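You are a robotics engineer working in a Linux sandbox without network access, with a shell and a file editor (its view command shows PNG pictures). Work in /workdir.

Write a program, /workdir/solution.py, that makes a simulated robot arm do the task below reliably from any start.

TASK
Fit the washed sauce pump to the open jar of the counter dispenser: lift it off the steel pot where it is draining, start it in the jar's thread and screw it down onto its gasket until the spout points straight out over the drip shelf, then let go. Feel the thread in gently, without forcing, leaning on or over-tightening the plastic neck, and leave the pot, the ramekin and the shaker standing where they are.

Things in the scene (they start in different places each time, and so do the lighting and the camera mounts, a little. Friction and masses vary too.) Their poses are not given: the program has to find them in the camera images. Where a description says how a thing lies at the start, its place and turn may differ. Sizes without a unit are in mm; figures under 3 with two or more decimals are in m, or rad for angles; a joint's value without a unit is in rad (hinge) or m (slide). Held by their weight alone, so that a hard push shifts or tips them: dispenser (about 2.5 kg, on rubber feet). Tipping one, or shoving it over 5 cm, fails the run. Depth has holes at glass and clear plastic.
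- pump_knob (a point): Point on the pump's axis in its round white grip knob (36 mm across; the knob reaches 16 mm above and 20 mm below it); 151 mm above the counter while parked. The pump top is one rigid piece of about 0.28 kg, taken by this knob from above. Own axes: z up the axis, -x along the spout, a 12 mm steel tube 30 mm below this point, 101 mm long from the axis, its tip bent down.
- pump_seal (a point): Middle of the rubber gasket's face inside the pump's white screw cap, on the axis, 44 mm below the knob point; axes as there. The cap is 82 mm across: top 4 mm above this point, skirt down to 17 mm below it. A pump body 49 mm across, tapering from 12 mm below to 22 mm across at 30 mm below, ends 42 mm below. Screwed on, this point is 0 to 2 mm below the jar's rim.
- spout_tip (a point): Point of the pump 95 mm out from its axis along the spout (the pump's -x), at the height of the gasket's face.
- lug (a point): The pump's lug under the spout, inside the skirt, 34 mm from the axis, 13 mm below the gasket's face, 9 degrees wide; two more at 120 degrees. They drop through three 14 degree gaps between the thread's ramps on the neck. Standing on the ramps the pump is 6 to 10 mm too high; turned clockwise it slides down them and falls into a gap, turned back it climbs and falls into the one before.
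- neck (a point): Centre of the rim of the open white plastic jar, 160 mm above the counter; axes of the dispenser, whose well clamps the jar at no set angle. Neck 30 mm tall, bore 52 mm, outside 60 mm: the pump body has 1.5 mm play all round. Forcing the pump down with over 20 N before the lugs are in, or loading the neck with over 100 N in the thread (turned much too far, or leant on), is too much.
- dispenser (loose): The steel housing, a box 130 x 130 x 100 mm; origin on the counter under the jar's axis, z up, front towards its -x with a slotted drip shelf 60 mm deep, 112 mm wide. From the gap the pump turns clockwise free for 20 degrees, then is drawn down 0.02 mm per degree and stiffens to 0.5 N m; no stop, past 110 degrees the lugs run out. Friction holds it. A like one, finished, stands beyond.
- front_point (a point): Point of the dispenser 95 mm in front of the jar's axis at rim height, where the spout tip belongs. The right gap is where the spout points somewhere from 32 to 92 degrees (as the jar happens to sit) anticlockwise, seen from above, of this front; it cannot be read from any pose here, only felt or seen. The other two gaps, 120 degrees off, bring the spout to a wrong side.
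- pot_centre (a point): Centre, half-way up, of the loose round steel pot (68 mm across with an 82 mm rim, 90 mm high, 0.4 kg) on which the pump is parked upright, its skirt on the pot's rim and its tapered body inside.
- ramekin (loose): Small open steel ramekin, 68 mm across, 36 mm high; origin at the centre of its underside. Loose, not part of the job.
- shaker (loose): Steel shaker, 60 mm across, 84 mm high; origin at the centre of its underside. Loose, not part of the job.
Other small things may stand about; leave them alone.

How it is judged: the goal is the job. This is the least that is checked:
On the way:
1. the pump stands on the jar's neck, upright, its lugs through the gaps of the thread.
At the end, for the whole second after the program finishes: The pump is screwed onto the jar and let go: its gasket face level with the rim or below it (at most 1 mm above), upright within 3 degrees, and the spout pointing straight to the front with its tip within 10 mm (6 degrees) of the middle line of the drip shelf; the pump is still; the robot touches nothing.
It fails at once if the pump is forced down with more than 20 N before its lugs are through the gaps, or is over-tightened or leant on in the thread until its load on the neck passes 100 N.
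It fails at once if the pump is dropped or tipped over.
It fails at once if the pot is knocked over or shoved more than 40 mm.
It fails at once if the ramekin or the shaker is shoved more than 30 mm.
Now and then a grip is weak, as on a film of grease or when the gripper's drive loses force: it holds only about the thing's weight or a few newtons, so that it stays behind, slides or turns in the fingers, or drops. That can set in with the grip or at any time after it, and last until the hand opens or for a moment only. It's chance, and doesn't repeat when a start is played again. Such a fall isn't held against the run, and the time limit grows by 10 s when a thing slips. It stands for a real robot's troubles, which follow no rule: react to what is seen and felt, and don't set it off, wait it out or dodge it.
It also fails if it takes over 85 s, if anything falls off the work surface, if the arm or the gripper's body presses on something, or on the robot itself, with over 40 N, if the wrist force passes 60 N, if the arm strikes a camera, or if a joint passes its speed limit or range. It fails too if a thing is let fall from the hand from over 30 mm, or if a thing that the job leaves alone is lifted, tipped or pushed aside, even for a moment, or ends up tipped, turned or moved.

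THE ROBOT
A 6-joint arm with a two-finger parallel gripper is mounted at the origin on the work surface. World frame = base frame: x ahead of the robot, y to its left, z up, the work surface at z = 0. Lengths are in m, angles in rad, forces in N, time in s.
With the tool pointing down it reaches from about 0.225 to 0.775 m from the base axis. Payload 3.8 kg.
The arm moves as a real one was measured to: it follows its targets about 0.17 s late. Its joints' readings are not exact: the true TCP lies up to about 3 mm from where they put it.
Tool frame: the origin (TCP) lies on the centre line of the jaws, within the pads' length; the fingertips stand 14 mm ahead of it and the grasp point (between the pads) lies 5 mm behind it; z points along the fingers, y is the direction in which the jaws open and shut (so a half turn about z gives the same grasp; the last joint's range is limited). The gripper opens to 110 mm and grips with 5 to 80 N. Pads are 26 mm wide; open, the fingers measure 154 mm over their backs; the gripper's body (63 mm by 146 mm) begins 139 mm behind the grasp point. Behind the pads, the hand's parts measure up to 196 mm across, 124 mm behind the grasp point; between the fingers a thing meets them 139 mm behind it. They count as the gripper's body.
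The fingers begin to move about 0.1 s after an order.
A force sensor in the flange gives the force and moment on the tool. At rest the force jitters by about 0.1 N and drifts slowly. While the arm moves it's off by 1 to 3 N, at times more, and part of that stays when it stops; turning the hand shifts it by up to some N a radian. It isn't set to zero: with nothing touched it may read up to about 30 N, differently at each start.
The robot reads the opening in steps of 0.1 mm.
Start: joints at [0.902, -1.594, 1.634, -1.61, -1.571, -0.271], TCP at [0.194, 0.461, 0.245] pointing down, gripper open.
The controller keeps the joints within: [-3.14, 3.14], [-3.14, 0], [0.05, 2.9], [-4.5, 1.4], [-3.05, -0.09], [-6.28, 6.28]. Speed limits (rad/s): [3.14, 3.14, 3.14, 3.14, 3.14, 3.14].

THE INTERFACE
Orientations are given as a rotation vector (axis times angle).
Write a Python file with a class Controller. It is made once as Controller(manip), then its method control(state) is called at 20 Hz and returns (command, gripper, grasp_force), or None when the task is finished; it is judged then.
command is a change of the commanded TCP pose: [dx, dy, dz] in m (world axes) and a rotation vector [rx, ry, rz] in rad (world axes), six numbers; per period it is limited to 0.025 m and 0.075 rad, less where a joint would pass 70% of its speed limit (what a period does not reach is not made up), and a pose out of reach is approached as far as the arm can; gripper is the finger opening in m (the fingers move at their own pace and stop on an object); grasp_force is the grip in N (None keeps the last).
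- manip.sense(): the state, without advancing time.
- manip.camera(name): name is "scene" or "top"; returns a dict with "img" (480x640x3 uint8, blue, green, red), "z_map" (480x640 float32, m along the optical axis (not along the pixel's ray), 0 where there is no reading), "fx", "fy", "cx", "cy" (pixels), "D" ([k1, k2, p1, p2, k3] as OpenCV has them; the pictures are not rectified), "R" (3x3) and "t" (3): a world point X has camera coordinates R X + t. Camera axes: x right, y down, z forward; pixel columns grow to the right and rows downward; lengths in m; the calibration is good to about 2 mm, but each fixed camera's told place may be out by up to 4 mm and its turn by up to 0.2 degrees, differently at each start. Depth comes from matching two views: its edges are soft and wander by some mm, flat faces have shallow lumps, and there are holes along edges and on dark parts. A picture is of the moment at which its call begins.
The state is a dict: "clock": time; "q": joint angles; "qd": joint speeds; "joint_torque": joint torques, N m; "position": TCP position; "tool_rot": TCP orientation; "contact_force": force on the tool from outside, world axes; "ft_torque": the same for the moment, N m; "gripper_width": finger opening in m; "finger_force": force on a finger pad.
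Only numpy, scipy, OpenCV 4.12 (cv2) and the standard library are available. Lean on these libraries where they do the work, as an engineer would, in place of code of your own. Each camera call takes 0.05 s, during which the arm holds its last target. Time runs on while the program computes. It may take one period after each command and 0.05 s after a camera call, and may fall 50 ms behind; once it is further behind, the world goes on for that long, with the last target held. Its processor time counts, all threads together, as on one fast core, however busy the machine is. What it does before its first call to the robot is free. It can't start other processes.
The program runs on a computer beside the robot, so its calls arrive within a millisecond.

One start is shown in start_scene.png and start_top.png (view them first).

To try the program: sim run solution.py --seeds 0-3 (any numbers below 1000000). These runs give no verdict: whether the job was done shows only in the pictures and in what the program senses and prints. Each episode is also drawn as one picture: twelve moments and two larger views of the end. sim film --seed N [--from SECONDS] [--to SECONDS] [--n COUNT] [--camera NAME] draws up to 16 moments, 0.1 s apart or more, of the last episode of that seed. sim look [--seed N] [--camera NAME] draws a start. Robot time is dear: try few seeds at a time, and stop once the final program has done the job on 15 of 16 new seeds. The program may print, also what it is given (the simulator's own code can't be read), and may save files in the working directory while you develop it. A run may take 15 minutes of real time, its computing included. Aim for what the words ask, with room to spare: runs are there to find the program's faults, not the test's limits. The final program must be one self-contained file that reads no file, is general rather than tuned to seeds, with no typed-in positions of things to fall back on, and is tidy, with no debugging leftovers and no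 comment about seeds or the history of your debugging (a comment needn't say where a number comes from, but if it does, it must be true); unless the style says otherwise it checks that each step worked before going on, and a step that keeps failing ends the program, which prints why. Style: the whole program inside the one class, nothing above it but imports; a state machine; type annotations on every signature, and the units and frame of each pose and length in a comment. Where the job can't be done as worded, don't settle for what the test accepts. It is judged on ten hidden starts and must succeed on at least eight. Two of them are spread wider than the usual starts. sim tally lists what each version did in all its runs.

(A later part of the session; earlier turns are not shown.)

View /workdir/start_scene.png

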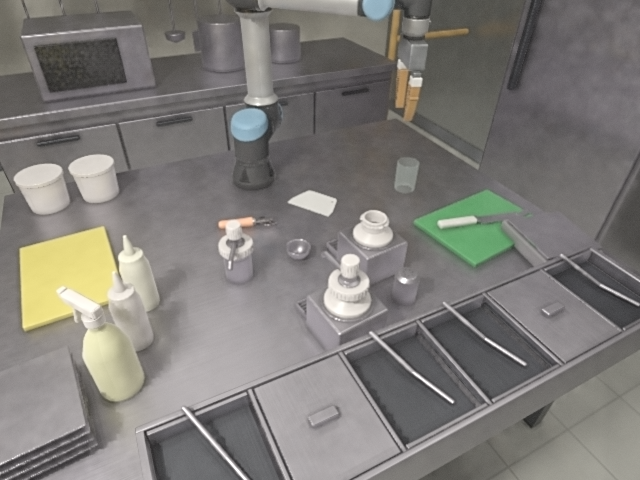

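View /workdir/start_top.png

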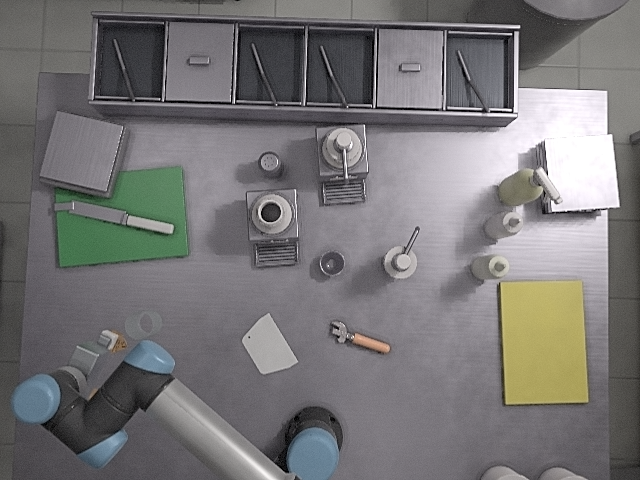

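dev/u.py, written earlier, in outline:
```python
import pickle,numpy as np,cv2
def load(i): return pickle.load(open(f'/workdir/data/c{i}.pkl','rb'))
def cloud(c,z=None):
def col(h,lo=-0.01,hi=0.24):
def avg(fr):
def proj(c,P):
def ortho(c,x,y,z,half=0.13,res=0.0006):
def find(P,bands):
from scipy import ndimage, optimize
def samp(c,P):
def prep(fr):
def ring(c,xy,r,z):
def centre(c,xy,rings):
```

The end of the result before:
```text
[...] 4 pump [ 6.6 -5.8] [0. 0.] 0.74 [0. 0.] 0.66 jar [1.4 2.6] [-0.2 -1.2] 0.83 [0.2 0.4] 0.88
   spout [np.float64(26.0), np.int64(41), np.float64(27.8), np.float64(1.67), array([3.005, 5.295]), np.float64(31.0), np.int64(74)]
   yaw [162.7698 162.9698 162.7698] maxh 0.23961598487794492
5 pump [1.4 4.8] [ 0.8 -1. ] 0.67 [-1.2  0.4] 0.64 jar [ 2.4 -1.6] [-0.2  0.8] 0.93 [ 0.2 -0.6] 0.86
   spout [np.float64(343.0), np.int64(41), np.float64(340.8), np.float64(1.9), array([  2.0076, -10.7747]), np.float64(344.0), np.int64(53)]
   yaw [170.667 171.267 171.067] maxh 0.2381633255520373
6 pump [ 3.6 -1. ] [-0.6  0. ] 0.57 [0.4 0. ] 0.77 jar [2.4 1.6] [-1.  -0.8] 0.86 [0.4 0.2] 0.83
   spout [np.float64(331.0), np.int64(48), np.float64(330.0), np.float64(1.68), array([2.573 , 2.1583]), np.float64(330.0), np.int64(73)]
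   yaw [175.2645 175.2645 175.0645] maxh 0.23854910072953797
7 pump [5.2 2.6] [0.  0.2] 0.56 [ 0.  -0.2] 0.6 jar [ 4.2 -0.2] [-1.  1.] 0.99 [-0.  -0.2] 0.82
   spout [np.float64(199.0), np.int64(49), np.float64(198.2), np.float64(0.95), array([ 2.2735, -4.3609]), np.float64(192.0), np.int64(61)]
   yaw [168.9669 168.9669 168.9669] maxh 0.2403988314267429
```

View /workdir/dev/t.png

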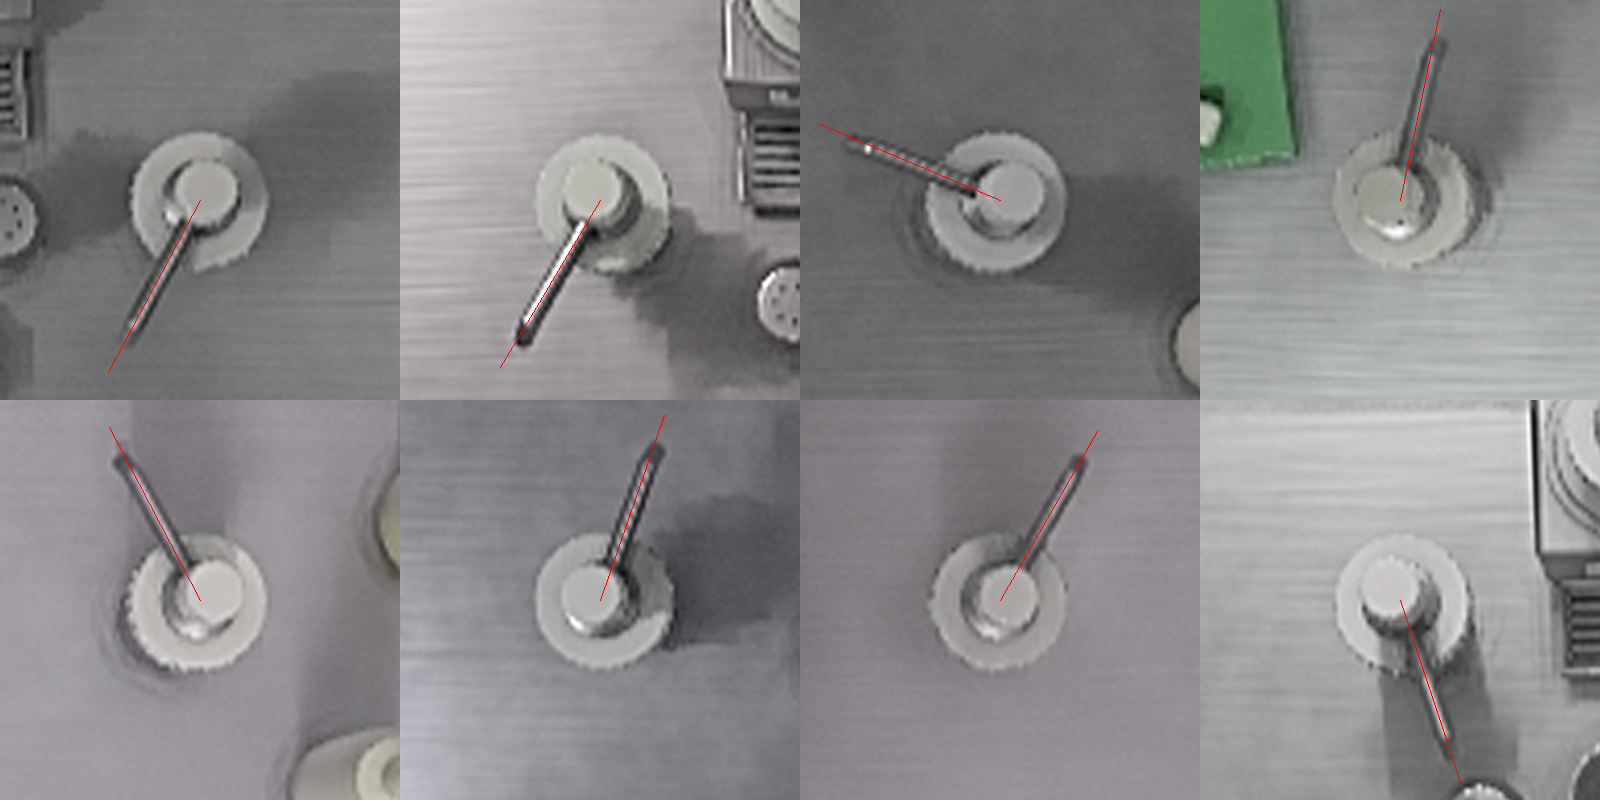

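```bash
cd /workdir; cat > dev/exp.py <<'E'
import sys; sys.path.insert(0,'/workdir/dev')
E
cat dev/u.py > dev/exp.py; cat >> dev/exp.py <<'E'
from scipy.spatial.transform import Rotation as Rot
def wrap(a): return (a+np.pi)%(2*np.pi)-np.pi
class Controller:
    def __init__(s,m):
        s.m=m; st=m.sense(); s.p=np.r_[st['position'],s.yaw(st)]; s.sent=s.p.copy(); s.w=.07; s.f=5; s.g=s.run(); s.log=[]; s.tag='';s.pics={}
    def yaw(s,st): R=Rot.from_rotvec(st['tool_rot']).as_matrix(); return np.arctan2(R[1,0],R[0,0])
    def control(s,st):
        s.s=st
        try: next(s.g)
        except StopIteration:
            pickle.dump((s.log,s.pics),open('/workdir/dev/exp.pkl','wb')); return None
        s.log.append((s.tag,st,s.p.copy(),s.w)); d=s.p-s.sent; s.sent=s.p.copy()
        return np.r_[d[:3],0,0,d[3]],s.w,s.f
    def move(s,g,v=.35,w=1.2):
        a=s.p.copy(); g=np.array(g); n=int(max(np.linalg.norm((g-a)[:3])/v,abs(g[3]-a[3])/w,.2)*1.875/.05)+1
        for k in range(1,n+1):
            t=k/n; s.p=a+(g-a)*t**3*(10-15*t+6*t*t); yield
    def wait(s,t):
        for _ in range(int(t/.05)): yield
    def tare(s):
        F=[]
        for _ in range(5): F.append(np.r_[s.s['contact_force'],s.s['ft_torque']]); yield
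        s.z=np.mean(F,0)
    def F(s): return np.r_[s.s['contact_force'],s.s['ft_torque']]-s.z
    def probe(s):
        s.tag='probe'; yield from s.wait(.4); yield from s.tare(); y=np.array([-np.sin(s.p[3]),np.cos(s.p[3])])
        while s.w>.034 and abs(s.F()[:2]@y)<.5: s.w-=.0007; yield
        off=-np.sign(s.F()[:2]@y)*(s.s['gripper_width']-.036)/2; print('probe',off,s.s['gripper_width'],s.F())
        s.w=.066; yield from s.move(s.p+np.r_[off*y,0,0])
    def run(s):
        c=prep([s.m.camera('top') for _ in range(4)]); P=c['P']
        p=find(P,[(0,.015,.15,.185),(.025,.038,.095,.13),(.05,.065,-.02,.09)])[0]
        j=find(P,[(0,.018,.0,.135),(.024,.033,.135,.175),(.05,.062,.085,.12)])[0]
        pp=centre(c,p,[(.041,.111,1),(.0175,.167,1)])[0]; jj=centre(c,j,[(.026,.16,-1),(.051,.104,1)])[0]
        sp=np.radians(152); fr=np.radians(160.55)
        y0=s.p[3]+wrap(2*(sp-s.p[3]))/2
        yield from s.move([*pp,.27,y0]); yield from s.move([*pp,.149,y0],.2)
        yield from s.probe(); yield from s.move(s.p+[0,0,0,np.pi/2]); yield from s.probe(); yield from s.probe()
        e=s.p[:2]-pp; print('e',e)
        s.tag='grasp'; yield from s.wait(.3); s.w=.03;s.f=10; yield from s.wait(.6); s.f=60; s.w=0; yield from s.wait(.5)
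        s.tag='lift'; yield from s.move([*s.p[:2],.30,s.p[3]],.2)
        y1=s.p[3]+wrap(fr+np.radians(100)-sp)
        s.tag='carry'; yield from s.move([*(jj+e),.30,y1]); yield from s.move([*(jj+e),.25,y1],.15); yield from s.wait(.4)
        s.pics['hover']=[s.m.camera('scene') for _ in range(2)]
        s.tag='down'; yield from s.move([*(jj+e),.224,y1],.05); yield from s.wait(.4); yield from s.tare()
        while s.p[2]>.2 and s.F()[2]<6 and np.linalg.norm(s.F()[:2])<6: s.p[2]-=.0001; yield
        s.tag='hold'; yield from s.wait(1)
        s.tag='turn'
        for k in range(260):
            F=s.F()
            s.p[2]+=np.clip((F[2]-5)*1e-5,-.0001,.0002); s.p[:2]+=np.clip(F[:2]*1e-5,-1e-4,1e-4)
            if abs(F[5])<.25: s.p[3]-=np.radians(.3)
            yield
        s.pics['end']=[s.m.camera('scene') for _ in range(2)]
E
sim run dev/exp.py --seeds 0; cat > dev/pl.py <<'E'
from u import *
import sys
from scipy.spatial.transform import Rotation as Rot
log,pics=pickle.load(open('/workdir/dev/exp.pkl','rb'))
z=np.r_[log[0][1]['contact_force'],log[0][1]['ft_torque']]
for k,(tag,st,p,w) in enumerate(log):
    if k%(2 if tag in('probe','grasp','hold') else 4): continue
    R=Rot.from_rotvec(st['tool_rot']).as_matrix(); F=np.r_[st['contact_force'],st['ft_torque']]-z
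    print(f"{st['clock']:.2f} {tag} z{p[2]*1e3:.2f} d",np.round((st['position']-p[:3])*1e3,2),f"y{np.degrees(p[3]):.1f} {np.degrees(np.arctan2(R[1,0],R[0,0])):.1f}",np.round(F[:3],1),np.round(F[3:],2),f"w{w*1e3:.1f} {st['gripper_width']*1e3:.1f} {st['finger_force']:.1f}")
E
python3 dev/pl.py | tr -s ' '
```

```text
seed 0: stopped at 24.64 s: the force at the wrist passed 60 N (24.64 s, 0.11 s of it while the program computed)
  peaks (forces smoothed over 0.04 s; joint_speed as a share of its limit): {'wrist_N': 60.4, 'joint_speed': 0.48}
  printed:
    probe 0.0038750000000000034 0.043750000000000004 [-0.3883 -0.7797  0.2885 -0.1937  0.104   0.0088]
    probe -0.0018750000000000017 0.03975 [-0.6793  0.2867  0.0997  0.1102  0.1929 -0.0082]
    probe -0.0015625000000000014 0.039125 [-0.3453  0.4533  0.1008  0.1307  0.2333 -0.0151]
    e [0.0049 0.0018]
seed 0 drawn, picture: /workdir/pics/film_9_0.png
1 run
Traceback (most recent call last):
  File "/workdir/dev/pl.py", line 4, in <module>
    log,pics=pickle.load(open('/workdir/dev/exp.pkl','rb'))
                         ~~~~^^^^^^^^^^^^^^^^^^^^^^^^^^^^^
FileNotFoundError: [Errno 2] No such file or directory: '/workdir/dev/exp.pkl'
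```

View /workdir/pics/film_9_0.png

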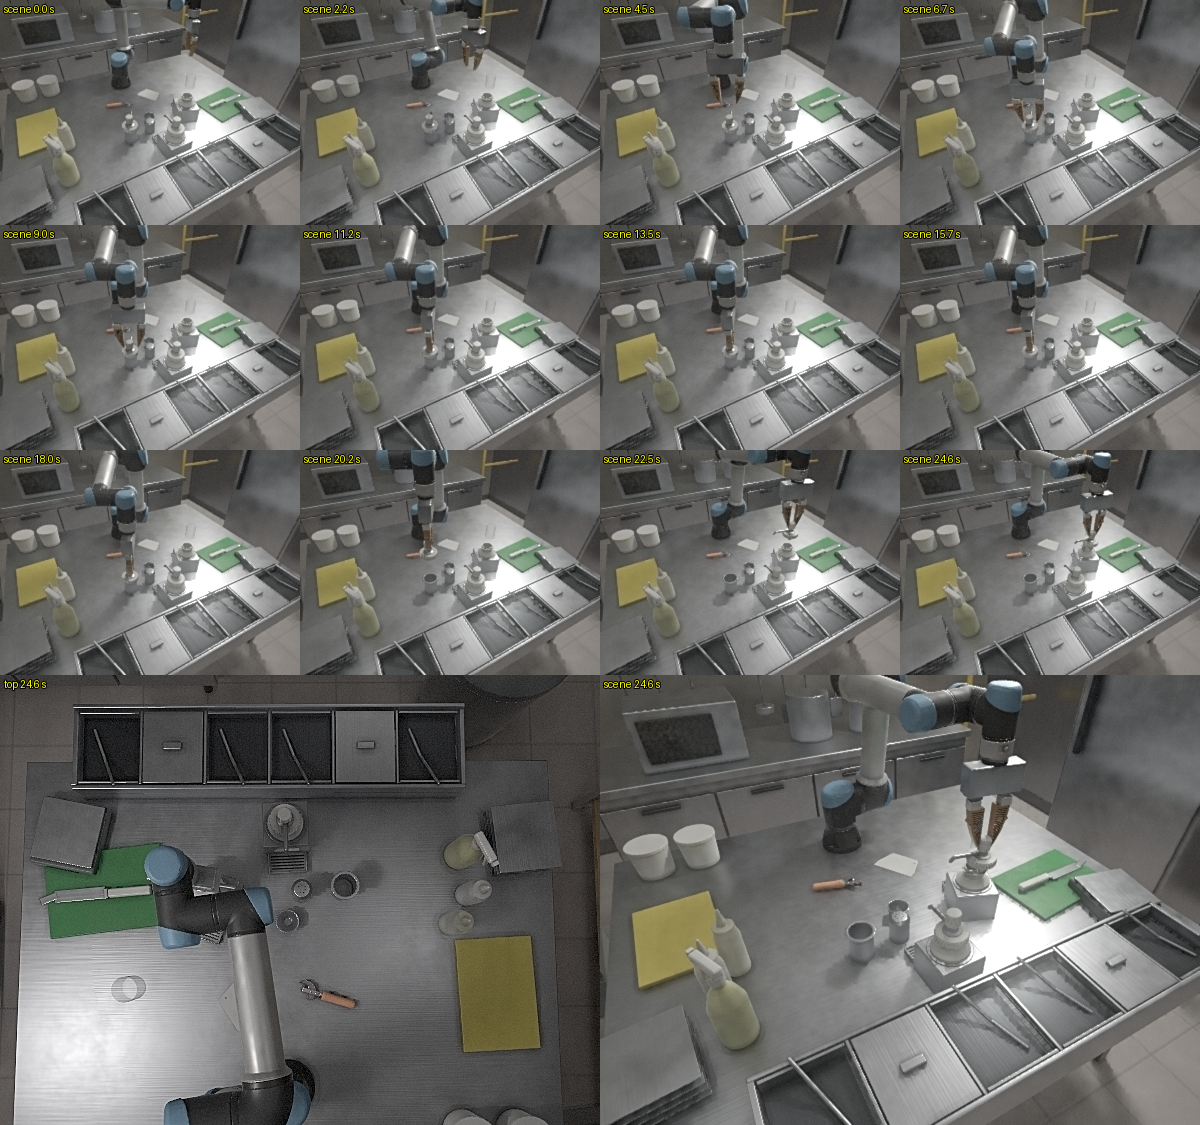

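```bash
cd /workdir; python3 - <<'E'
t=open('dev/exp.py').read()
t=t.replace("off=-np.sign","off=np.sign").replace("while s.w>.034 and","while s.s['gripper_width']>.0362 and")
t=t.replace("s.log.append((s.tag,st,s.p.copy(),s.w));","pickle.dump((s.tag,st,s.p.copy(),s.w),s.fh); s.fh.flush();")
t=t.replace("s.pics={}","s.pics={}; s.fh=open('/workdir/dev/log.pkl','wb')")
t=t.replace("yield from s.move([*(jj+e),.224,y1],.05);","yield from s.move([*(jj+e),.24,y1],.05);")
t=t.replace("s.p[2]-=.0001; yield","s.p[2]-=(.0001 if s.p[2]<.218 else .00025); yield")
open('dev/exp.py','w').write(t)
t=open('dev/pl.py').read()
t=t.replace("log,pics=pickle.load(open('/workdir/dev/exp.pkl','rb'))","""log=[];fh=open('/workdir/dev/log.pkl','rb')
try:
    while 1: log.append(pickle.load(fh))
except EOFError: pass""").replace("(2 if tag in('probe','grasp','hold') else 4)","(3 if tag in('probe','grasp','hold') else 5)")
open('dev/pl.py','w').write(t)
E
sim run dev/exp.py --seeds 0; python3 dev/pl.py | tr -s ' '
```

```text
seed 0: ran (47.15 s, 0.2 s of it while the program computed)
  peaks (forces smoothed over 0.04 s; joint_speed as a share of its limit): {'wrist_N': 4.55, 'joint_speed': 0.48}
  printed:
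    probe -0.003187500000000003 0.042375 [-0.157  -0.4889 -0.1257 -0.2073  0.1096 -0.0085]
    probe 0.0018750000000000017 0.03975 [-0.62    0.3128  0.196   0.1264  0.1934 -0.0133]
    probe -0.0001250000000000001 0.03625 [ 0.8828 -0.4354 -0.0507 -0.1196 -0.2193  0.0032]
    e [-0.003 -0.002]
seed 0 drawn, picture: /workdir/pics/film_10_0.png
1 run
0.00 z245.08 d [-0.01 0.01 -0. ] y-112.8 -112.8 [0. 0. 0.] [0. 0. 0.] w70.0 110.5 0.0
0.65 z245.18 d [-1.33 2.28 -0.08] y-112.4 -112.8 [-0. 0.3 0.2] [ 0.02 -0. -0. ] w70.0 75.1 0.0
0.90 z245.64 d [-5.78 9.6 -0.37] y-110.9 -112.2 [-0.7 0.5 -0.4] [0.06 0.04 0.01] w70.0 70.0 0.0
1.15 z246.63 d [-12.16 20.26 -0.8 ] y-107.5 -110.3 [-0.3 0.8 -0.6] [0.06 0.06 0.01] w70.0 70.0 0.0
1.40 z248.19 d [-19.18 32.18 -1.23] y-102.2 -106.6 [-1.2 3.2 -1.3] [0.1 0.09 0.01] w70.0 70.0 0.0
1.65 z250.31 d [-25.67 43.47 -1.65] y-95.0 -100.9 [-0.9 2.4 0.4] [ 0.09 0.09 -0. ] w70.0 70.0 0.0
1.90 z252.88 d [-30.89 52.79 -1.95] y-86.2 -93.4 [-1.8 0.1 -0.3] [ 0.02 0.12 -0.01] w70.0 70.0 0.0
2.15 z255.75 d [-34.34 59.11 -2.26] y-76.5 -84.5 [-4.7 1.9 -1.1] [ 0.02 0.16 -0.01] w70.0 70.0 0.0
2.40 z258.74 d [-35.73 61.78 -2.42] y-66.3 -74.7 [-4.3 -0.1 -1.9] [-0.02 0.19 -0. ] w70.0 70.0 0.0
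2.65 z261.64 d [-34.85 60.34 -2.26] y-56.4 -64.6 [-4.7 -0.9 -0.4] [-0.08 0.21 -0.01] w70.0 70.0 0.0
2.90 z264.29 d [-31.79 54.86 -1.91] y-47.4 -54.9 [-4.9 -2.7 0.3] [-0.13 0.2 -0.01] w70.0 70.0 0.0
3.15 z266.51 d [-26.79 45.98 -1.53] y-39.9 -46.1 [-5.9 -2. -1.1] [-0.19 0.21 -0.01] w70.0 70.0 0.0
3.40 z268.19 d [-20.45 34.73 -1.16] y-34.2 -38.9 [-8.1 -3.7 0.5] [-0.21 0.23 -0.01] w70.0 70.0 0.0
3.65 z269.29 d [-13.39 22.63 -0.8 ] y-30.4 -33.5 [-7.8 -3.4 -1.2] [-0.23 0.22 -0.01] w70.0 70.0 0.0
3.90 z269.84 d [-6.79 11.46 -0.39] y-28.5 -30.1 [-6.8 -4.4 -1.3] [-0.25 0.21 -0.01] w70.0 70.0 0.0
4.15 z270.00 d [-1.98 3.26 -0.13] y-28.0 -28.5 [-7.1 -3.9 -0.4] [-0.23 0.21 -0.01] w70.0 70.0 0.0
4.40 z267.81 d [-0.14 0.28 2.12] y-28.0 -28.0 [-7.8 -3.8 -0.9] [-0.23 0.25 -0.01] w70.0 70.0 0.0
4.65 z241.95 d [ 0.13 0. 21.88] y-28.0 -28.0 [-7.1 -4.2 0.1] [-0.22 0.25 -0.01] w70.0 70.0 0.0
4.90 z194.87 d [ 0.31 -0.09 38.22] y-28.0 -28.0 [-6.7 -4.7 0.7] [-0.21 0.24 -0.02] w70.0 70.0 0.0
5.15 z157.73 d [ 0.26 -0.1 29.67] y-28.0 -28.0 [-9.8 -5. -1.6] [-0.21 0.26 -0.01] w70.0 70.0 0.0
5.40 z149.00 d [-0.04 0.05 7.26] y-28.0 -28.0 [-7.7 -3.5 -1.8] [-0.22 0.23 -0.03] w70.0 70.0 0.0
5.50 probe z149.00 d [-0.05 0.07 2.54] y-28.0 -28.0 [-7.6 -4.6 -0.8] [-0.23 0.23 -0.03] w70.0 70.0 0.0
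5.65 probe z149.00 d [-0.02 0.05 0.45] y-28.0 -28.0 [-7.7 -4. -0. ] [-0.22 0.25 -0.02] w70.0 70.0 0.0
5.80 probe z149.00 d [0.02 0.05 0.1 ] y-28.0 -28.0 [-7.2 -4.1 -0.4] [-0.22 0.25 -0.02] w70.0 70.0 0.0
5.95 probe z149.00 d [-0.01 0. 0.02] y-28.0 -28.0 [-7. -4.3 -0.3] [-0.23 0.24 -0.02] w70.0 70.0 0.0
6.10 probe z149.00 d [0. 0.05 0.04] y-28.0 -28.0 [-7.1 -3.9 -0.1] [-0.22 0.23 -0.02] w69.3 70.0 0.0
6.25 probe z149.00 d [-0. 0.05 0.03] y-28.0 -28.0 [-7.2 -4.1 -0.2] [-0.22 0.24 -0.02] w67.2 69.5 0.0
6.40 probe z149.00 d [-0.01 0.05 -0. ] y-28.0 -28.0 [-7.2 -4.3 -0.3] [-0.21 0.23 -0.01] w65.1 67.6 0.0
6.55 probe z149.00 d [ 0.01 0.1 -0.02] y-28.0 -28.0 [-7.1 -4.2 -0.2] [-0.22 0.25 -0.03] w63.0 65.5 0.0
6.70 probe z149.00 d [0.01 0.03 0.04] y-28.0 -28.0 [-7.2 -4.1 -0.2] [-0.22 0.24 -0.01] w60.9 63.4 0.0
6.85 probe z149.00 d [-0.03 0.02 -0.01] y-28.0 -28.0 [-6.9 -4.2 -0.1] [-0.23 0.24 -0.02] w58.8 61.2 0.0
7.00 probe z149.00 d [0.02 0.03 0.03] y-28.0 -28.0 [-7.2 -3.8 -0.3] [-0.22 0.25 -0.02] w56.7 59.1 0.0
7.15 probe z149.00 d [-0.01 0.03 -0.02] y-28.0 -28.0 [-7.3 -4.2 -0.5] [-0.21 0.23 -0.02] w54.6 57.1 0.0
7.30 probe z149.00 d [0. 0.02 0.02] y-28.0 -28.0 [-7.1 -4.1 -0.3] [-0.23 0.24 -0.03] w52.5 55.0 0.0
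7.45 probe z149.00 d [0.01 0.06 0. ] y-28.0 -28.0 [-6.9 -4.3 -0.1] [-0.23 0.24 -0.03] w50.4 52.9 0.0
7.60 probe z149.00 d [-0.01 0.05 0.01] y-28.0 -28.0 [-7.2 -4.2 -0.2] [-0.21 0.24 -0.01] w48.3 50.8 0.0
7.75 probe z149.00 d [ 0.02 -0. 0.02] y-28.0 -28.0 [-7.2 -4.1 -0.5] [-0.22 0.24 -0.02] w46.2 48.6 0.0
7.90 probe z149.00 d [-0.01 0.02 0. ] y-28.0 -28.0 [-7.2 -4. -0.5] [-0.22 0.23 -0.02] w44.1 46.6 0.0
8.05 probe z149.00 d [0.01 0.05 0.02] y-28.0 -28.0 [-7. -3.9 -0.5] [-0.23 0.23 -0.01] w42.0 44.5 0.0
8.20 probe z149.00 d [-0.02 -0.01 -0.01] y-28.0 -28.0 [-7.2 -4.7 -0.3] [-0.43 0.35 -0.03] w66.0 42.4 0.4
8.35 probe z149.00 d [ 0.68 1.32 -0.02] y-28.0 -28.0 [-7.3 -4.3 0.3] [-0.22 0.23 -0.01] w66.0 50.0 0.0
8.50 probe z149.00 d [0.97 1.82 0.01] y-28.0 -28.0 [-6.7 -3.7 -0.1] [-0.2 0.22 -0.02] w66.0 65.4 0.0
8.65 probe z149.00 d [0.31 0.54 0.05] y-27.9 -28.0 [-7.1 -4.6 -0.6] [-0.23 0.25 -0.02] w66.0 66.0 0.0
8.80 probe z149.00 d [0.04 0.12 0.02] y-27.2 -28.0 [-6.9 -3.9 -0.3] [-0.22 0.26 -0.01] w66.0 66.0 0.0
8.95 probe z149.00 d [-0.03 0.02 0.01] y-25.1 -27.4 [-8.1 -4.3 -0.3] [-0.2 0.26 -0.01] w66.0 66.0 0.0
9.10 probe z149.00 d [-0.01 0.03 -0.02] y-21.3 -25.8 [-7.9 -4.5 -0.5] [-0.23 0.25 -0.02] w66.0 66.0 0.0
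9.25 probe z149.00 d [-0.01 0. 0.02] y-15.6 -22.6 [-7.4 -4.6 0.4] [-0.24 0.25 -0.02] w66.0 66.0 0.0
9.40 probe z149.00 d [-0.01 0.01 0.03] y-8.2 -17.6 [-8.2 -5.2 0.2] [-0.26 0.25 -0.03] w66.0 66.0 0.0
9.55 probe z149.00 d [0.01 0.02 0.05] y0.6 -10.8 [-7.3 -5.7 -0.7] [-0.28 0.23 -0.02] w66.0 66.0 0.0
9.70 probe z149.00 d [-0. 0.02 0.03] y10.3 -2.6 [-6.9 -6.7 -0.6] [-0.34 0.2 -0.03] w66.0 66.0 0.0
9.85 probe z149.00 d [0.03 0.03 0.03] y20.4 6.7 [-6.8 -7.4 0.8] [-0.35 0.19 -0.02] w66.0 66.0 0.0
10.00 probe z149.00 d [-0. 0. 0.02] y30.3 16.6 [-7. -7.7 -1.1] [-0.4 0.19 -0.01] w66.0 66.0 0.0
10.15 probe z149.00 d [-0.01 0.01 0.03] y39.4 26.5 [-5.4 -8.1 -0.7] [-0.41 0.11 -0.02] w66.0 66.0 0.0
10.30 probe z149.00 d [-0.01 0.03 0.02] y47.3 35.9 [ -4.9 -10.5 0.5] [-0.43 0.08 -0.01] w66.0 66.0 0.0
10.45 probe z149.00 d [-0.02 0.01 0.02] y53.6 44.2 [-4.9 -9.3 -0.9] [-0.43 0.07 -0.01] w66.0 66.0 0.0
10.60 probe z149.00 d [0.01 0.05 0.02] y58.1 51.1 [ -3.3 -11.4 0.4] [-0.46 0.03 -0. ] w66.0 66.0 0.0
10.75 probe z149.00 d [0.05 0.02 0.04] y60.7 56.2 [ -4.1 -11.7 0.6] [-0.47 0.03 0.01] w66.0 66.0 0.0
10.90 probe z149.00 d [-0.02 0.01 0.01] y61.8 59.5 [ -2.8 -11.2 -0. ] [-0.45 0.01 -0. ] w66.0 66.0 0.0
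11.05 probe z149.00 d [-0.01 0.03 -0.02] y62.0 61.3 [ -2.4 -11.2 -0.6] [-0.47 -0.01 0. ] w66.0 66.0 0.0
11.20 probe z149.00 d [-0. 0.02 0.02] y62.0 61.8 [ -3.3 -11.3 -0.9] [-0.48 0.01 -0.02] w66.0 66.0 0.0
11.35 probe z149.00 d [0.02 0.03 0.06] y62.0 62.0 [ -3.6 -11.5 -1. ] [-0.48 0.01 0.01] w66.0 66.0 0.0
11.50 probe z149.00 d [ 0.01 0.04 -0. ] y62.0 62.0 [ -3.6 -11.4 -1.1] [-0.48 0.01 0. ] w66.0 66.0 0.0
11.65 probe z149.00 d [-0.02 0.04 -0.01] y62.0 62.0 [ -3.6 -11.3 -0.8] [-0.48 0.01 0.01] w66.0 66.0 0.0
11.80 probe z149.00 d [0.01 0.03 0.06] y62.0 62.0 [ -3.3 -11.4 -0.8] [-0.47 -0. 0.01] w64.6 66.0 0.0
11.95 probe z149.00 d [0. 0.01 0. ] y62.0 62.0 [ -3.4 -11.6 -1.2] [-0.47 -0.01 0.01] w62.5 64.9 0.0
12.10 probe z149.00 d [0. 0.04 0.01] y62.0 62.0 [ -3.6 -11.7 -1.1] [-0.47 -0. 0. ] w60.4 62.9 0.0
12.25 probe z149.00 d [0.01 0.03 0.01] y62.0 62.0 [ -3.3 -11.4 -1. ] [-0.48 0.01 0.01] w58.3 60.8 0.0
12.40 probe z149.00 d [0.01 0.02 0.04] y62.0 62.0 [ -3.6 -11.4 -0.8] [-0.48 0.01 -0.01] w56.2 58.6 0.0
12.55 probe z149.00 d [0.01 0.02 0.03] y62.0 62.0 [ -3.4 -11.6 -0.9] [-0.47 0. 0.01] w54.1 56.6 0.0
12.70 probe z149.00 d [-0. 0.02 0.04] y62.0 62.0 [ -3.3 -11.3 -1. ] [-0.47 0.01 -0. ] w52.0 54.5 0.0
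12.85 probe z149.00 d [0. 0.03 0.04] y62.0 62.0 [ -3.6 -11.5 -0.9] [-0.49 0.01 0.01] w49.9 52.4 0.0
13.00 probe z149.00 d [-0.02 0.04 -0.01] y62.0 62.0 [ -3.4 -11.5 -1.1] [-0.48 0.01 0. ] w47.8 50.2 0.0
13.15 probe z149.00 d [-0.01 0.04 0.01] y62.0 62.0 [ -3.2 -11.5 -1. ] [-0.48 0.01 0. ] w45.7 48.1 0.0
13.30 probe z149.00 d [0.01 0.04 0.02] y62.0 62.0 [ -3.5 -11.7 -1.3] [-0.47 -0.01 0.02] w43.6 46.1 0.0
13.45 probe z149.00 d [-0. 0.02 0.02] y62.0 62.0 [ -3.6 -11.4 -0.9] [-0.46 0.01 0.01] w41.5 44.0 0.0
13.60 probe z149.00 d [0.01 0.03 0.03] y62.0 62.0 [ -3.7 -11.6 -0.9] [-0.48 0. 0.01] w39.4 41.9 0.0
13.75 probe z149.00 d [-0.01 0.07 0.01] y62.0 62.0 [ -4.2 -11.1 -0.8] [-0.35 0.2 -0.01] w66.0 39.8 0.3
13.90 probe z149.00 d [ 0.79 -0.35 -0.01] y62.0 62.0 [ -3.5 -11.4 -0.7] [-0.48 -0.01 -0.01] w66.0 47.5 0.0
14.05 probe z149.00 d [ 1.05 -0.56 -0.02] y62.0 62.0 [ -3.6 -10.9 -0.8] [-0.46 0. -0. ] w66.0 65.1 0.0
14.20 probe z149.00 d [ 0.36 -0.15 0.04] y62.0 62.0 [ -3.2 -11.2 -0.5] [-0.47 0.02 0. ] w66.0 66.0 0.0
14.35 probe z149.00 d [0.09 0.02 0.08] y62.0 62.0 [ -3.4 -11.4 -0.3] [-0.47 -0. -0. ] w66.0 66.0 0.0
14.50 probe z149.00 d [0. 0.04 0.01] y62.0 62.0 [ -3.4 -11.3 -0.4] [-0.48 0. 0. ] w66.0 66.0 0.0
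14.65 probe z149.00 d [0. 0.04 0.02] y62.0 62.0 [ -3.4 -11.5 -0.5] [-0.47 0.01 -0.01] w66.0 66.0 0.0
14.80 probe z149.00 d [0.01 0.07 0.03] y62.0 62.0 [ -3.4 -11.6 -0.6] [-0.48 0. -0.01] w65.3 66.0 0.0
14.95 probe z149.00 d [-0.01 0.01 0.02] y62.0 62.0 [ -3.4 -11.5 -0.6] [-0.48 0. -0.02] w63.2 65.5 0.0
15.10 probe z149.00 d [0. 0.02 0.01] y62.0 62.0 [ -3.1 -11.3 -0.4] [-0.47 0.01 -0. ] w61.1 63.6 0.0
15.25 probe z149.00 d [0.03 0.04 0.02] y62.0 62.0 [ -3.4 -11.4 -0.2] [-0.47 0.01 -0. ] w59.0 61.5 0.0
15.40 probe z149.00 d [-0. 0.01 0.05] y62.0 62.0 [ -3.4 -11.4 -0.5] [-0.48 -0. -0. ] w56.9 59.4 0.0
15.55 probe z149.00 d [0.01 0.01 0.01] y62.0 62.0 [ -3.4 -11.7 -0.6] [-0.48 0. -0. ] w54.8 57.2 0.0
15.70 probe z149.00 d [-0.01 0.01 0.01] y62.0 62.0 [ -3.5 -11.5 -0.3] [-0.47 0. -0.01] w52.7 55.1 0.0
15.85 probe z149.00 d [0.01 0.02 0.05] y62.0 62.0 [ -3.4 -11.3 -0.2] [-0.46 -0. 0. ] w50.6 53.1 0.0
16.00 probe z149.00 d [-0.01 0.04 -0.01] y62.0 62.0 [ -3.2 -11.5 -0.4] [-0.46 -0.01 0. ] w48.5 51.0 0.0
16.15 probe z149.00 d [0.02 0.02 0.05] y62.0 62.0 [ -3.4 -11.6 -0.5] [-0.46 0.01 -0. ] w46.4 48.9 0.0
16.30 probe z149.00 d [0. 0.03 0.04] y62.0 62.0 [ -3.2 -11.6 -0.6] [-0.48 0.01 0. ] w44.3 46.8 0.0
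16.45 probe z149.00 d [0.01 0.03 0.01] y62.0 62.0 [ -3.4 -11.4 -0.6] [-0.47 0. -0. ] w42.2 44.6 0.0
16.60 probe z149.00 d [0. 0.02 0.02] y62.0 62.0 [ -3.3 -11.6 -0.2] [-0.47 -0.01 0. ] w40.1 42.6 0.0
16.75 probe z149.00 d [0.02 0.03 0. ] y62.0 62.0 [ -3.6 -11.2 -0.4] [-0.47 0.01 -0.01] w38.0 40.5 0.0
16.90 probe z149.00 d [0.03 0.01 0.03] y62.0 62.0 [ -3.2 -11.3 -0.4] [-0.48 -0. 0. ] w35.9 38.4 0.0
17.05 probe z149.00 d [ 0.01 0.02 -0.01] y62.0 62.0 [ -2.5 -11.9 -0.4] [-0.59 -0.21 0.01] w66.0 36.2 0.4
17.20 probe z149.00 d [-0.06 0.02 0. ] y62.0 62.0 [ -3.2 -11.5 -0.3] [-0.46 0.01 -0. ] w66.0 44.0 0.0
17.35 probe z149.00 d [-0.07 0.1 0.02] y62.0 62.0 [ -3.2 -11.4 -0.5] [-0.46 0.01 0. ] w66.0 65.0 0.0
17.50 grasp z149.00 d [-0.02 0.05 0.02] y62.0 62.0 [ -3.6 -11.7 -0.4] [-0.48 0.01 0.01] w66.0 66.0 0.0
17.65 grasp z149.00 d [0.01 0. 0.05] y62.0 62.0 [ -3.5 -11.8 -0.7] [-0.47 0.02 0.01] w66.0 66.0 0.0
17.80 grasp z149.00 d [-0. 0.03 0.05] y62.0 62.0 [ -3.5 -11.2 -0.6] [-0.48 0.01 -0. ] w30.0 66.0 0.0
17.95 grasp z149.00 d [-0.01 0.08 0.02] y62.0 62.0 [ -3.7 -11.3 -0.5] [-0.45 0.07 -0. ] w30.0 34.1 10.7
18.10 grasp z149.00 d [-0.01 0.03 -0.02] y62.0 62.0 [ -3.4 -11.7 -0.5] [-0.44 0.05 0.01] w30.0 34.1 10.0
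18.25 grasp z149.00 d [0.01 0.04 0.03] y62.0 62.0 [ -3.6 -11.6 -0.2] [-0.45 0.05 -0. ] w0.0 34.1 10.0
18.40 grasp z149.00 d [-0.01 0.02 0.03] y62.0 62.0 [ -3.1 -11.7 -0.6] [-0.49 0. 0. ] w0.0 31.0 60.0
18.55 grasp z149.00 d [0.02 0.02 0.04] y62.0 62.0 [ -3.1 -11.6 -0.5] [-0.47 0. -0.01] w0.0 31.0 60.0
18.70 grasp z149.00 d [-0. 0. 0.03] y62.0 62.0 [ -3.1 -11.8 -0.6] [-0.48 -0. 0.01] w0.0 31.0 60.0
18.90 lift z152.19 d [-0.01 0.03 -3.11] y62.0 62.0 [ -2.8 -11.9 -2.6] [-0.55 -0.13 -0. ] w0.0 31.0 60.0
19.15 lift z175.73 d [ -0.25 0.18 -20.15] y62.0 62.0 [ -3.2 -12.2 -4.3] [-0.49 -0.03 0. ] w0.0 31.0 60.0
19.40 lift z219.62 d [ -0.08 0.08 -36.29] y62.0 62.0 [ -3.2 -12.3 -5.9] [-0.48 -0.03 0.01] w0.0 31.0 60.0
19.65 lift z265.69 d [ 0.2 -0.07 -37.71] y62.0 62.0 [ -3.2 -10.3 -2.9] [-0.47 -0.01 0. ] w0.0 31.0 60.0
19.90 lift z294.12 d [ 0.23 -0.12 -23.22] y62.0 62.0 [ -4.3 -12.2 -2.6] [-0.48 -0.03 -0. ] w0.0 31.0 60.0
20.15 lift z300.00 d [ 0.06 -0.03 -5.31] y62.0 62.0 [ -2.7 -12.1 -2.5] [-0.47 -0.02 -0.01] w0.0 31.0 60.0
20.40 carry z300.00 d [ 0.06 -1.63 -0.61] y62.6 62.0 [ -3.2 -12.2 -3.6] [-0.5 -0.02 0. ] w0.0 31.0 60.0
20.65 carry z300.00 d [ 0.51 -9.49 -0.36] y65.9 63.1 [ -2.1 -12.5 -4. ] [-0.56 -0.06 0.01] w0.0 31.0 60.0
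20.90 carry z300.00 d [ 1.24 -20.96 -0.33] y73.2 67.1 [ -2.8 -12.6 -4.9] [-0.58 -0.03 0.01] w0.0 31.0 60.0
21.15 carry z300.00 d [ 2.07 -32.6 -0.33] y84.8 75.3 [ -0.7 -12. -2.5] [-0.57 -0.08 -0. ] w0.0 31.0 60.0
21.40 carry z300.00 d [ 2.78 -41.82 -0.31] y99.6 87.4 [ 0.2 -10.3 -4.1] [-0.52 -0.15 0.01] w0.0 31.0 60.0
21.65 carry z300.00 d [ 3.26 -46.9 -0.24] y116.3 102.6 [ 0.7 -9.7 -2.8] [-0.46 -0.17 0.01] w0.0 31.0 60.0
21.90 carry z300.00 d [ 3.27 -46.82 -0.26] y132.9 119.2 [ 2.1 -10.1 -2.2] [-0.34 -0.22 0.02] w0.0 31.0 60.0
22.15 carry z300.00 d [ 2.9 -41.79 -0.24] y147.8 135.6 [ 3.9 -8.6 -4.4] [-0.24 -0.26 0.01] w0.0 31.0 60.0
22.40 carry z300.00 d [ 2.21 -32.54 -0.26] y159.3 149.8 [ 3.5 -6.4 -3.4] [-0.16 -0.25 0.02] w0.0 31.0 60.0
22.65 carry z300.00 d [ 1.34 -20.79 -0.28] y166.7 160.6 [ 3.5 -6.6 -2.9] [-0.11 -0.25 0.02] w0.0 31.0 60.0
22.90 carry z300.00 d [ 0.52 -9.35 -0.29] y170.0 167.2 [ 4.7 -4.8 -3. ] [-0.07 -0.25 0.02] w0.0 31.0 60.0
23.15 carry z300.00 d [-0.01 -1.7 -0.3 ] y170.6 170.0 [ 4.8 -5.3 -3.7] [-0.1 -0.25 0.02] w0.0 31.0 60.0
23.40 carry z285.44 d [-0.04 -0.08 13.19] y170.6 170.5 [ 4.4 -5.3 -2.4] [-0.13 -0.23 0.02] w0.0 31.0 60.0
23.65 carry z254.21 d [ 0.12 -0.01 23.83] y170.6 170.5 [ 3.5 -6. -2.9] [-0.16 -0.22 0.02] w0.0 31.0 60.0
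23.90 carry z250.00 d [-0.23 0.02 3.58] y170.6 170.5 [ 4.9 -5. -4.4] [-0.12 -0.24 0.01] w0.0 31.0 60.0
24.15 carry z250.00 d [-0.15 -0. -0.13] y170.6 170.5 [ 5.1 -5.3 -3.4] [-0.13 -0.26 0.02] w0.0 31.0 60.0
24.50 down z245.00 d [-0.13 0.02 4.47] y170.6 170.5 [ 4.9 -5.8 -3.4] [-0.14 -0.27 0.03] w0.0 31.0 60.0
24.75 down z240.00 d [-0.16 0.01 2.93] y170.6 170.5 [ 3.3 -5.3 -3.6] [-0.12 -0.22 0. ] w0.0 31.0 60.0
25.00 down z240.00 d [-0.14 0.01 -0.11] y170.6 170.5 [ 4.2 -5.4 -3.2] [-0.14 -0.24 0.01] w0.0 31.0 60.0
25.25 down z240.00 d [-0.17 0.01 -0.3 ] y170.6 170.6 [ 4.6 -5.6 -3.3] [-0.14 -0.23 0.02] w0.0 31.0 60.0
25.50 down z239.25 d [-0.14 0.03 0.42] y170.6 170.5 [ 4.4 -5.2 -3.2] [-0.14 -0.23 0.02] w0.0 31.0 60.0
25.75 down z238.00 d [-0.12 -0.01 0.69] y170.6 170.5 [ 4.3 -5.5 -2.2] [-0.16 -0.23 0.01] w0.0 31.0 60.0
26.00 down z236.75 d [-0.13 -0.01 0.74] y170.6 170.5 [ 4.5 -5.5 -2.2] [-0.16 -0.23 0.02] w0.0 31.0 60.0
26.25 down z235.50 d [-0.13 -0.02 0.73] y170.6 170.5 [ 4.6 -5.7 -2.5] [-0.16 -0.23 0.01] w0.0 31.0 60.0
26.50 down z234.25 d [-0.16 0.01 0.68] y170.6 170.5 [ 4. -5.8 -2.6] [-0.17 -0.21 0.02] w0.0 31.0 60.0
26.75 down z233.00 d [-0.16 0.01 0.75] y170.6 170.5 [ 4.3 -6.2 -3.3] [-0.16 -0.24 0.01] w0.0 31.0 60.0
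27.00 down z231.75 d [-0.16 0.03 0.71] y170.6 170.5 [ 3.9 -5.7 -2.9] [-0.16 -0.23 0.02] w0.0 31.0 60.0
27.25 down z230.50 d [-0.13 0. 0.72] y170.6 170.5 [ 5. -5.7 -3.6] [-0.12 -0.24 0.02] w0.0 31.0 60.0
27.50 down z229.25 d [-0.16 -0. 0.73] y170.6 170.5 [ 5.1 -5. -2.9] [-0.14 -0.26 0.02] w0.0 31.0 60.0
27.75 down z228.00 d [-0.16 -0.02 0.74] y170.6 170.5 [ 4.4 -5.5 -3. ] [-0.14 -0.24 0.02] w0.0 31.0 60.0
28.00 down z226.75 d [-0.16 -0.01 0.69] y170.6 170.5 [ 4.1 -5.3 -2.9] [-0.13 -0.21 0.02] w0.0 31.0 60.0
28.25 down z225.50 d [-0.18 0.02 0.68] y170.6 170.5 [ 4.2 -5.4 -3.5] [-0.13 -0.24 0.02] w0.0 31.0 60.0
28.50 down z224.25 d [-0.14 -0.02 0.75] y170.6 170.5 [ 4.6 -5.6 -3. ] [-0.13 -0.26 0.02] w0.0 31.0 60.0
28.75 down z223.00 d [-0.16 0. 0.73] y170.6 170.5 [ 4.8 -5. -3. ] [-0.11 -0.26 0.02] w0.0 31.0 60.0
29.00 down z221.75 d [-0.17 -0.01 0.76] y170.6 170.5 [ 5.2 -5.2 -2.6] [-0.13 -0.26 0.02] w0.0 31.0 60.0
29.25 down z220.50 d [-0.17 0.02 0.74] y170.6 170.6 [ 4.3 -5.4 -3. ] [-0.14 -0.24 0.02] w0.0 31.0 60.0
29.50 down z219.25 d [-0.17 -0.01 0.7 ] y170.6 170.5 [ 4.6 -5. -3. ] [-0.15 -0.25 0.01] w0.0 31.0 60.0
29.75 down z218.00 d [-0.13 -0. 0.79] y170.6 170.5 [ 5. -4.8 -3.3] [-0.14 -0.25 0.01] w0.0 31.0 60.0
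30.00 down z217.50 d [-0.17 -0.01 0.18] y170.6 170.5 [ 4.5 -4.9 -3.4] [-0.11 -0.24 0.01] w0.0 31.0 60.0
30.25 down z217.00 d [-0.16 -0. 0.14] y170.6 170.5 [ 4.6 -4.9 -3.2] [-0.14 -0.24 0.01] w0.0 31.0 60.0
30.50 down z216.50 d [-0.16 -0. 0.12] y170.6 170.5 [ 5.3 -5.1 -3. ] [-0.13 -0.25 0.03] w0.0 31.0 60.0
30.75 down z216.00 d [-0.17 0. 0.17] y170.6 170.5 [ 4.3 -5.2 -2. ] [-0.21 -0.11 0.01] w0.0 31.0 60.0
31.00 down z215.50 d [-0.19 -0.08 0.17] y170.6 170.5 [ 3.8 -6.1 -0.6] [-0.4 0.12 0.01] w0.0 31.0 60.0
31.25 down z215.00 d [-0.23 -0.14 0.29] y170.6 170.5 [ 3.6 -6.6 -0. ] [-0.58 0.39 0.01] w0.0 31.0 60.0
31.50 down z214.50 d [-0.26 -0.16 0.34] y170.6 170.5 [ 2.6 -7.1 1.7] [-0.8 0.64 0.02] w0.0 31.0 60.0
31.85 hold z214.10 d [-0.23 -0.31 0.17] y170.6 170.5 [ 3.6 -7. -1.1] [-0.94 0.26 0. ] w0.0 31.0 60.0
32.00 hold z214.10 d [-0.32 -0.29 -0.3 ] y170.6 170.5 [ 3.8 -7.4 -2. ] [-0.92 0.33 0.01] w0.0 31.0 60.0
32.15 hold z214.10 d [-0.29 -0.33 -0.33] y170.6 170.5 [ 3.8 -7.5 -1.6] [-0.93 0.33 0.02] w0.0 31.0 60.0
32.30 hold z214.10 d [-0.3 -0.28 -0.3 ] y170.6 170.5 [ 3.9 -7.6 -1.7] [-0.92 0.33 0.03] w0.0 31.0 60.0
32.45 hold z214.10 d [-0.33 -0.27 -0.33] y170.6 170.5 [ 3.8 -7.6 -2.1] [-0.92 0.34 0.01] w0.0 31.0 60.0
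32.60 hold z214.10 d [-0.31 -0.3 -0.34] y170.6 170.5 [ 3.5 -7.4 -1.6] [-0.92 0.33 0.01] w0.0 31.0 60.0
32.75 turn z214.07 d [-0.28 -0.25 -0.29] y170.3 170.5 [ 3.8 -7.6 -1.7] [-0.93 0.33 0.02] w0.0 31.0 60.0
33.00 turn z213.89 d [-0.27 -0.18 -0.23] y168.8 169.9 [ 3.1 -7.2 -1.5] [-0.78 0.3 0.02] w0.0 31.0 60.0
33.25 turn z213.70 d [-0.3 -0.17 -0.24] y167.2 168.5 [ 4. -6.9 -2.4] [-0.75 0.27 0.04] w0.0 31.0 60.0
33.50 turn z213.49 d [-0.32 -0.15 -0.24] y165.7 167.0 [ 3.4 -6.5 -2.5] [-0.72 0.3 0.03] w0.0 31.0 60.0
33.75 turn z213.26 d [-0.32 -0.1 -0.2 ] y164.2 165.5 [ 3.5 -7.3 -3.3] [-0.71 0.31 0.03] w0.0 31.0 60.0
34.00 turn z213.06 d [-0.32 -0.06 -0.2 ] y162.7 164.0 [ 3.4 -8. -2.3] [-0.66 0.31 0.03] w0.0 31.0 60.0
34.25 turn z212.85 d [-0.3 -0.03 -0.19] y161.2 162.5 [ 3. -7.7 -2.5] [-0.55 0.3 0.04] w0.0 31.0 60.0
34.50 turn z212.63 d [-0.33 -0.02 -0.23] y159.7 161.0 [ 3.6 -7.4 -2.1] [-0.51 0.27 0.04] w0.0 31.0 60.0
34.75 turn z212.45 d [-0.28 -0.02 -0.22] y158.2 159.5 [ 3.6 -7. -1.8] [-0.49 0.26 0.04] w0.0 31.0 60.0
35.00 turn z212.23 d [-0.27 -0.01 -0.19] y156.7 158.0 [ 3.6 -7.4 -3.4] [-0.48 0.21 0.02] w0.0 31.0 60.0
35.25 turn z212.00 d [-0.24 -0.03 -0.15] y155.2 156.5 [ 3.3 -8.1 -1.9] [-0.58 0.13 0.05] w0.0 31.0 60.0
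35.50 turn z211.85 d [-0.13 0.04 -0.05] y153.7 155.0 [ 3.5 -8.3 -0.5] [-0.52 0.12 0.1 ] w0.0 31.0 60.0
35.75 turn z211.77 d [-0.06 0.1 0.08] y152.2 153.5 [ 3. -7.5 0.7] [-0.39 0.22 0.13] w0.0 31.0 60.0
36.00 turn z211.81 d [-0.09 0.14 0.05] y150.7 152.0 [ 2.2 -7.7 3.3] [-0.32 0.39 0.07] w0.0 31.0 60.0
36.25 turn z211.82 d [-0.05 0.11 0.02] y149.2 150.5 [ 3.7 -7.3 1.1] [-0.28 0.09 0.04] w0.0 31.0 60.0
36.50 turn z211.74 d [-0.03 0.13 0.05] y147.7 149.0 [ 3.6 -7. -0.2] [-0.15 -0.04 0.03] w0.0 31.0 60.0
36.75 turn z211.64 d [-0.05 0.18 0.05] y146.2 147.5 [ 3. -7.3 -0.7] [-0.09 -0.12 0.03] w0.0 31.0 60.0
37.00 turn z211.55 d [-0.09 0.17 -0.01] y144.7 146.0 [ 4.4 -7.3 -0.4] [-0.11 -0.18 0.03] w0.0 31.0 60.0
37.25 turn z211.44 d [-0.09 0.21 -0. ] y143.2 144.5 [ 4. -8.4 -0.4] [-0.17 -0.18 0.04] w0.0 31.0 60.0
37.50 turn z211.32 d [-0.08 0.17 -0.02] y141.7 143.0 [ 4.6 -9. -0.9] [-0.19 -0.22 0.04] w0.0 31.0 60.0
37.75 turn z211.18 d [-0.04 0.2 0.05] y140.2 141.5 [ 4. -8.9 -0.6] [-0.2 -0.22 0.04] w0.0 31.0 60.0
38.00 turn z211.05 d [-0.03 0.15 0. ] y138.7 140.0 [ 4.1 -7.8 -1.5] [-0.2 -0.28 0.02] w0.0 31.0 60.0
38.25 turn z210.91 d [-0.07 0.17 -0.01] y137.2 138.5 [ 4.2 -9.3 -1.4] [-0.25 -0.35 0.03] w0.0 31.0 60.0
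38.50 turn z210.76 d [-0.07 0.21 0.02] y135.7 137.0 [ 4.4 -8.5 -1.2] [-0.17 -0.36 0.03] w0.0 31.0 60.0
38.75 turn z210.59 d [-0.03 0.15 0.08] y134.2 135.5 [ 4.6 -8. -1.6] [-0.19 -0.35 0.02] w0.0 31.0 60.0
39.00 turn z210.45 d [-0.03 0.17 0.04] y132.7 134.0 [ 4. -8.2 -0.7] [-0.26 -0.36 0.03] w0.0 31.0 60.0
39.25 turn z210.33 d [0.05 0.11 0.03] y131.2 132.5 [ 3.3 -8.2 -0.6] [-0.29 -0.37 0.03] w0.0 31.0 60.0
39.50 turn z210.24 d [0.06 0.16 0.12] y129.7 131.0 [ 3.3 -8.6 -0.2] [-0.29 -0.36 0.03] w0.0 31.0 60.0
39.75 turn z210.16 d [0.06 0.15 0.1 ] y128.2 129.5 [ 3.8 -8.8 0.4] [-0.29 -0.34 0.03] w0.0 31.0 60.0
40.00 turn z210.09 d [0.06 0.18 0.1 ] y126.7 128.0 [ 4. -8.4 -0. ] [-0.28 -0.35 0.04] w0.0 31.0 60.0
40.25 turn z210.01 d [0.08 0.17 0.1 ] y125.2 126.5 [ 3.2 -9.5 0.5] [-0.31 -0.31 0.05] w0.0 31.0 60.0
40.50 turn z209.96 d [0.09 0.2 0.17] y123.7 125.0 [ 3.3 -9. 0.9] [-0.29 -0.31 0.04] w0.0 31.0 60.0
40.75 turn z209.92 d [0.11 0.21 0.1 ] y122.2 123.5 [ 3.1 -9.1 1.1] [-0.31 -0.3 0.04] w0.0 31.0 60.0
41.00 turn z209.88 d [0.18 0.19 0.19] y120.7 122.0 [ 2.5 -9.2 0.9] [-0.3 -0.33 0.05] w0.0 31.0 60.0
41.25 turn z209.84 d [0.16 0.23 0.14] y119.2 120.5 [ 3.7 -9.1 0.3] [-0.15 -0.47 0.05] w0.0 31.0 60.0
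41.50 turn z209.78 d [0.17 0.28 0.22] y117.7 119.0 [ 3. -8.4 0.5] [-0.06 -0.39 0.06] w0.0 31.0 60.0
41.75 turn z209.75 d [0.12 0.29 0.19] y116.2 117.5 [ 2.8 -8.3 1.2] [-0.05 -0.3 0.08] w0.0 31.0 60.0
42.00 turn z209.73 d [0.16 0.35 0.23] y114.7 116.0 [ 3.2 -9.3 1.3] [-0.04 -0.29 0.06] w0.0 31.0 60.0
42.25 turn z209.67 d [0.1 0.31 0.17] y113.2 114.5 [ 3.4 -9.4 0.7] [ 0.02 -0.3 0.06] w0.0 31.0 60.0
42.50 turn z209.62 d [0.13 0.37 0.16] y111.7 113.0 [ 2.2 -9.7 1.1] [ 0.06 -0.25 0.06] w0.0 31.0 60.0
42.75 turn z209.59 d [0.12 0.45 0.16] y110.2 111.5 [ 2.5 -8.9 0.7] [ 0.1 -0.28 0.06] w0.0 31.0 60.0
43.00 turn z209.57 d [0.12 0.37 0.17] y108.7 110.0 [ 2.2 -8.9 1.3] [ 0.14 -0.23 0.05] w0.0 31.0 60.0
43.25 turn z209.53 d [0.11 0.4 0.13] y107.2 108.5 [ 2.1 -8.8 1.1] [ 0.18 -0.27 0.05] w0.0 31.0 60.0
43.50 turn z209.49 d [0.18 0.37 0.19] y105.7 107.0 [ 2.3 -8.2 0.8] [ 0.26 -0.38 0.07] w0.0 31.0 60.0
43.75 turn z209.45 d [0.22 0.45 0.23] y104.2 105.5 [ 1.1 -8.1 1.4] [ 0.38 -0.45 0.08] w0.0 31.0 60.0
44.00 turn z209.43 d [0.25 0.51 0.27] y102.7 104.0 [ 2.2 -9.1 1.3] [ 0.41 -0.53 0.08] w0.0 31.0 60.0
44.25 turn z209.41 d [0.24 0.52 0.28] y101.2 102.5 [ 2.3 -8.6 1.3] [ 0.47 -0.45 0.08] w0.0 31.0 60.0
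44.50 turn z209.38 d [0.27 0.53 0.3 ] y99.7 101.0 [ 1.7 -8.2 1.1] [ 0.53 -0.38 0.07] w0.0 31.0 60.0
44.75 turn z209.37 d [0.24 0.52 0.26] y98.2 99.5 [ 0.6 -8.2 1. ] [ 0.51 -0.36 0.08] w0.0 31.0 60.0
45.00 turn z209.35 d [0.26 0.53 0.29] y96.7 98.0 [ 1.9 -8.6 1.3] [ 0.48 -0.39 0.08] w0.0 31.0 60.0
45.25 turn z209.31 d [0.28 0.55 0.31] y95.2 96.5 [ 1.3 -8.7 0.8] [ 0.49 -0.41 0.06] w0.0 31.0 60.0
45.50 turn z209.28 d [0.28 0.58 0.28] y93.7 95.0 [ 0.6 -9.3 1.1] [ 0.48 -0.38 0.07] w0.0 31.0 60.0
```

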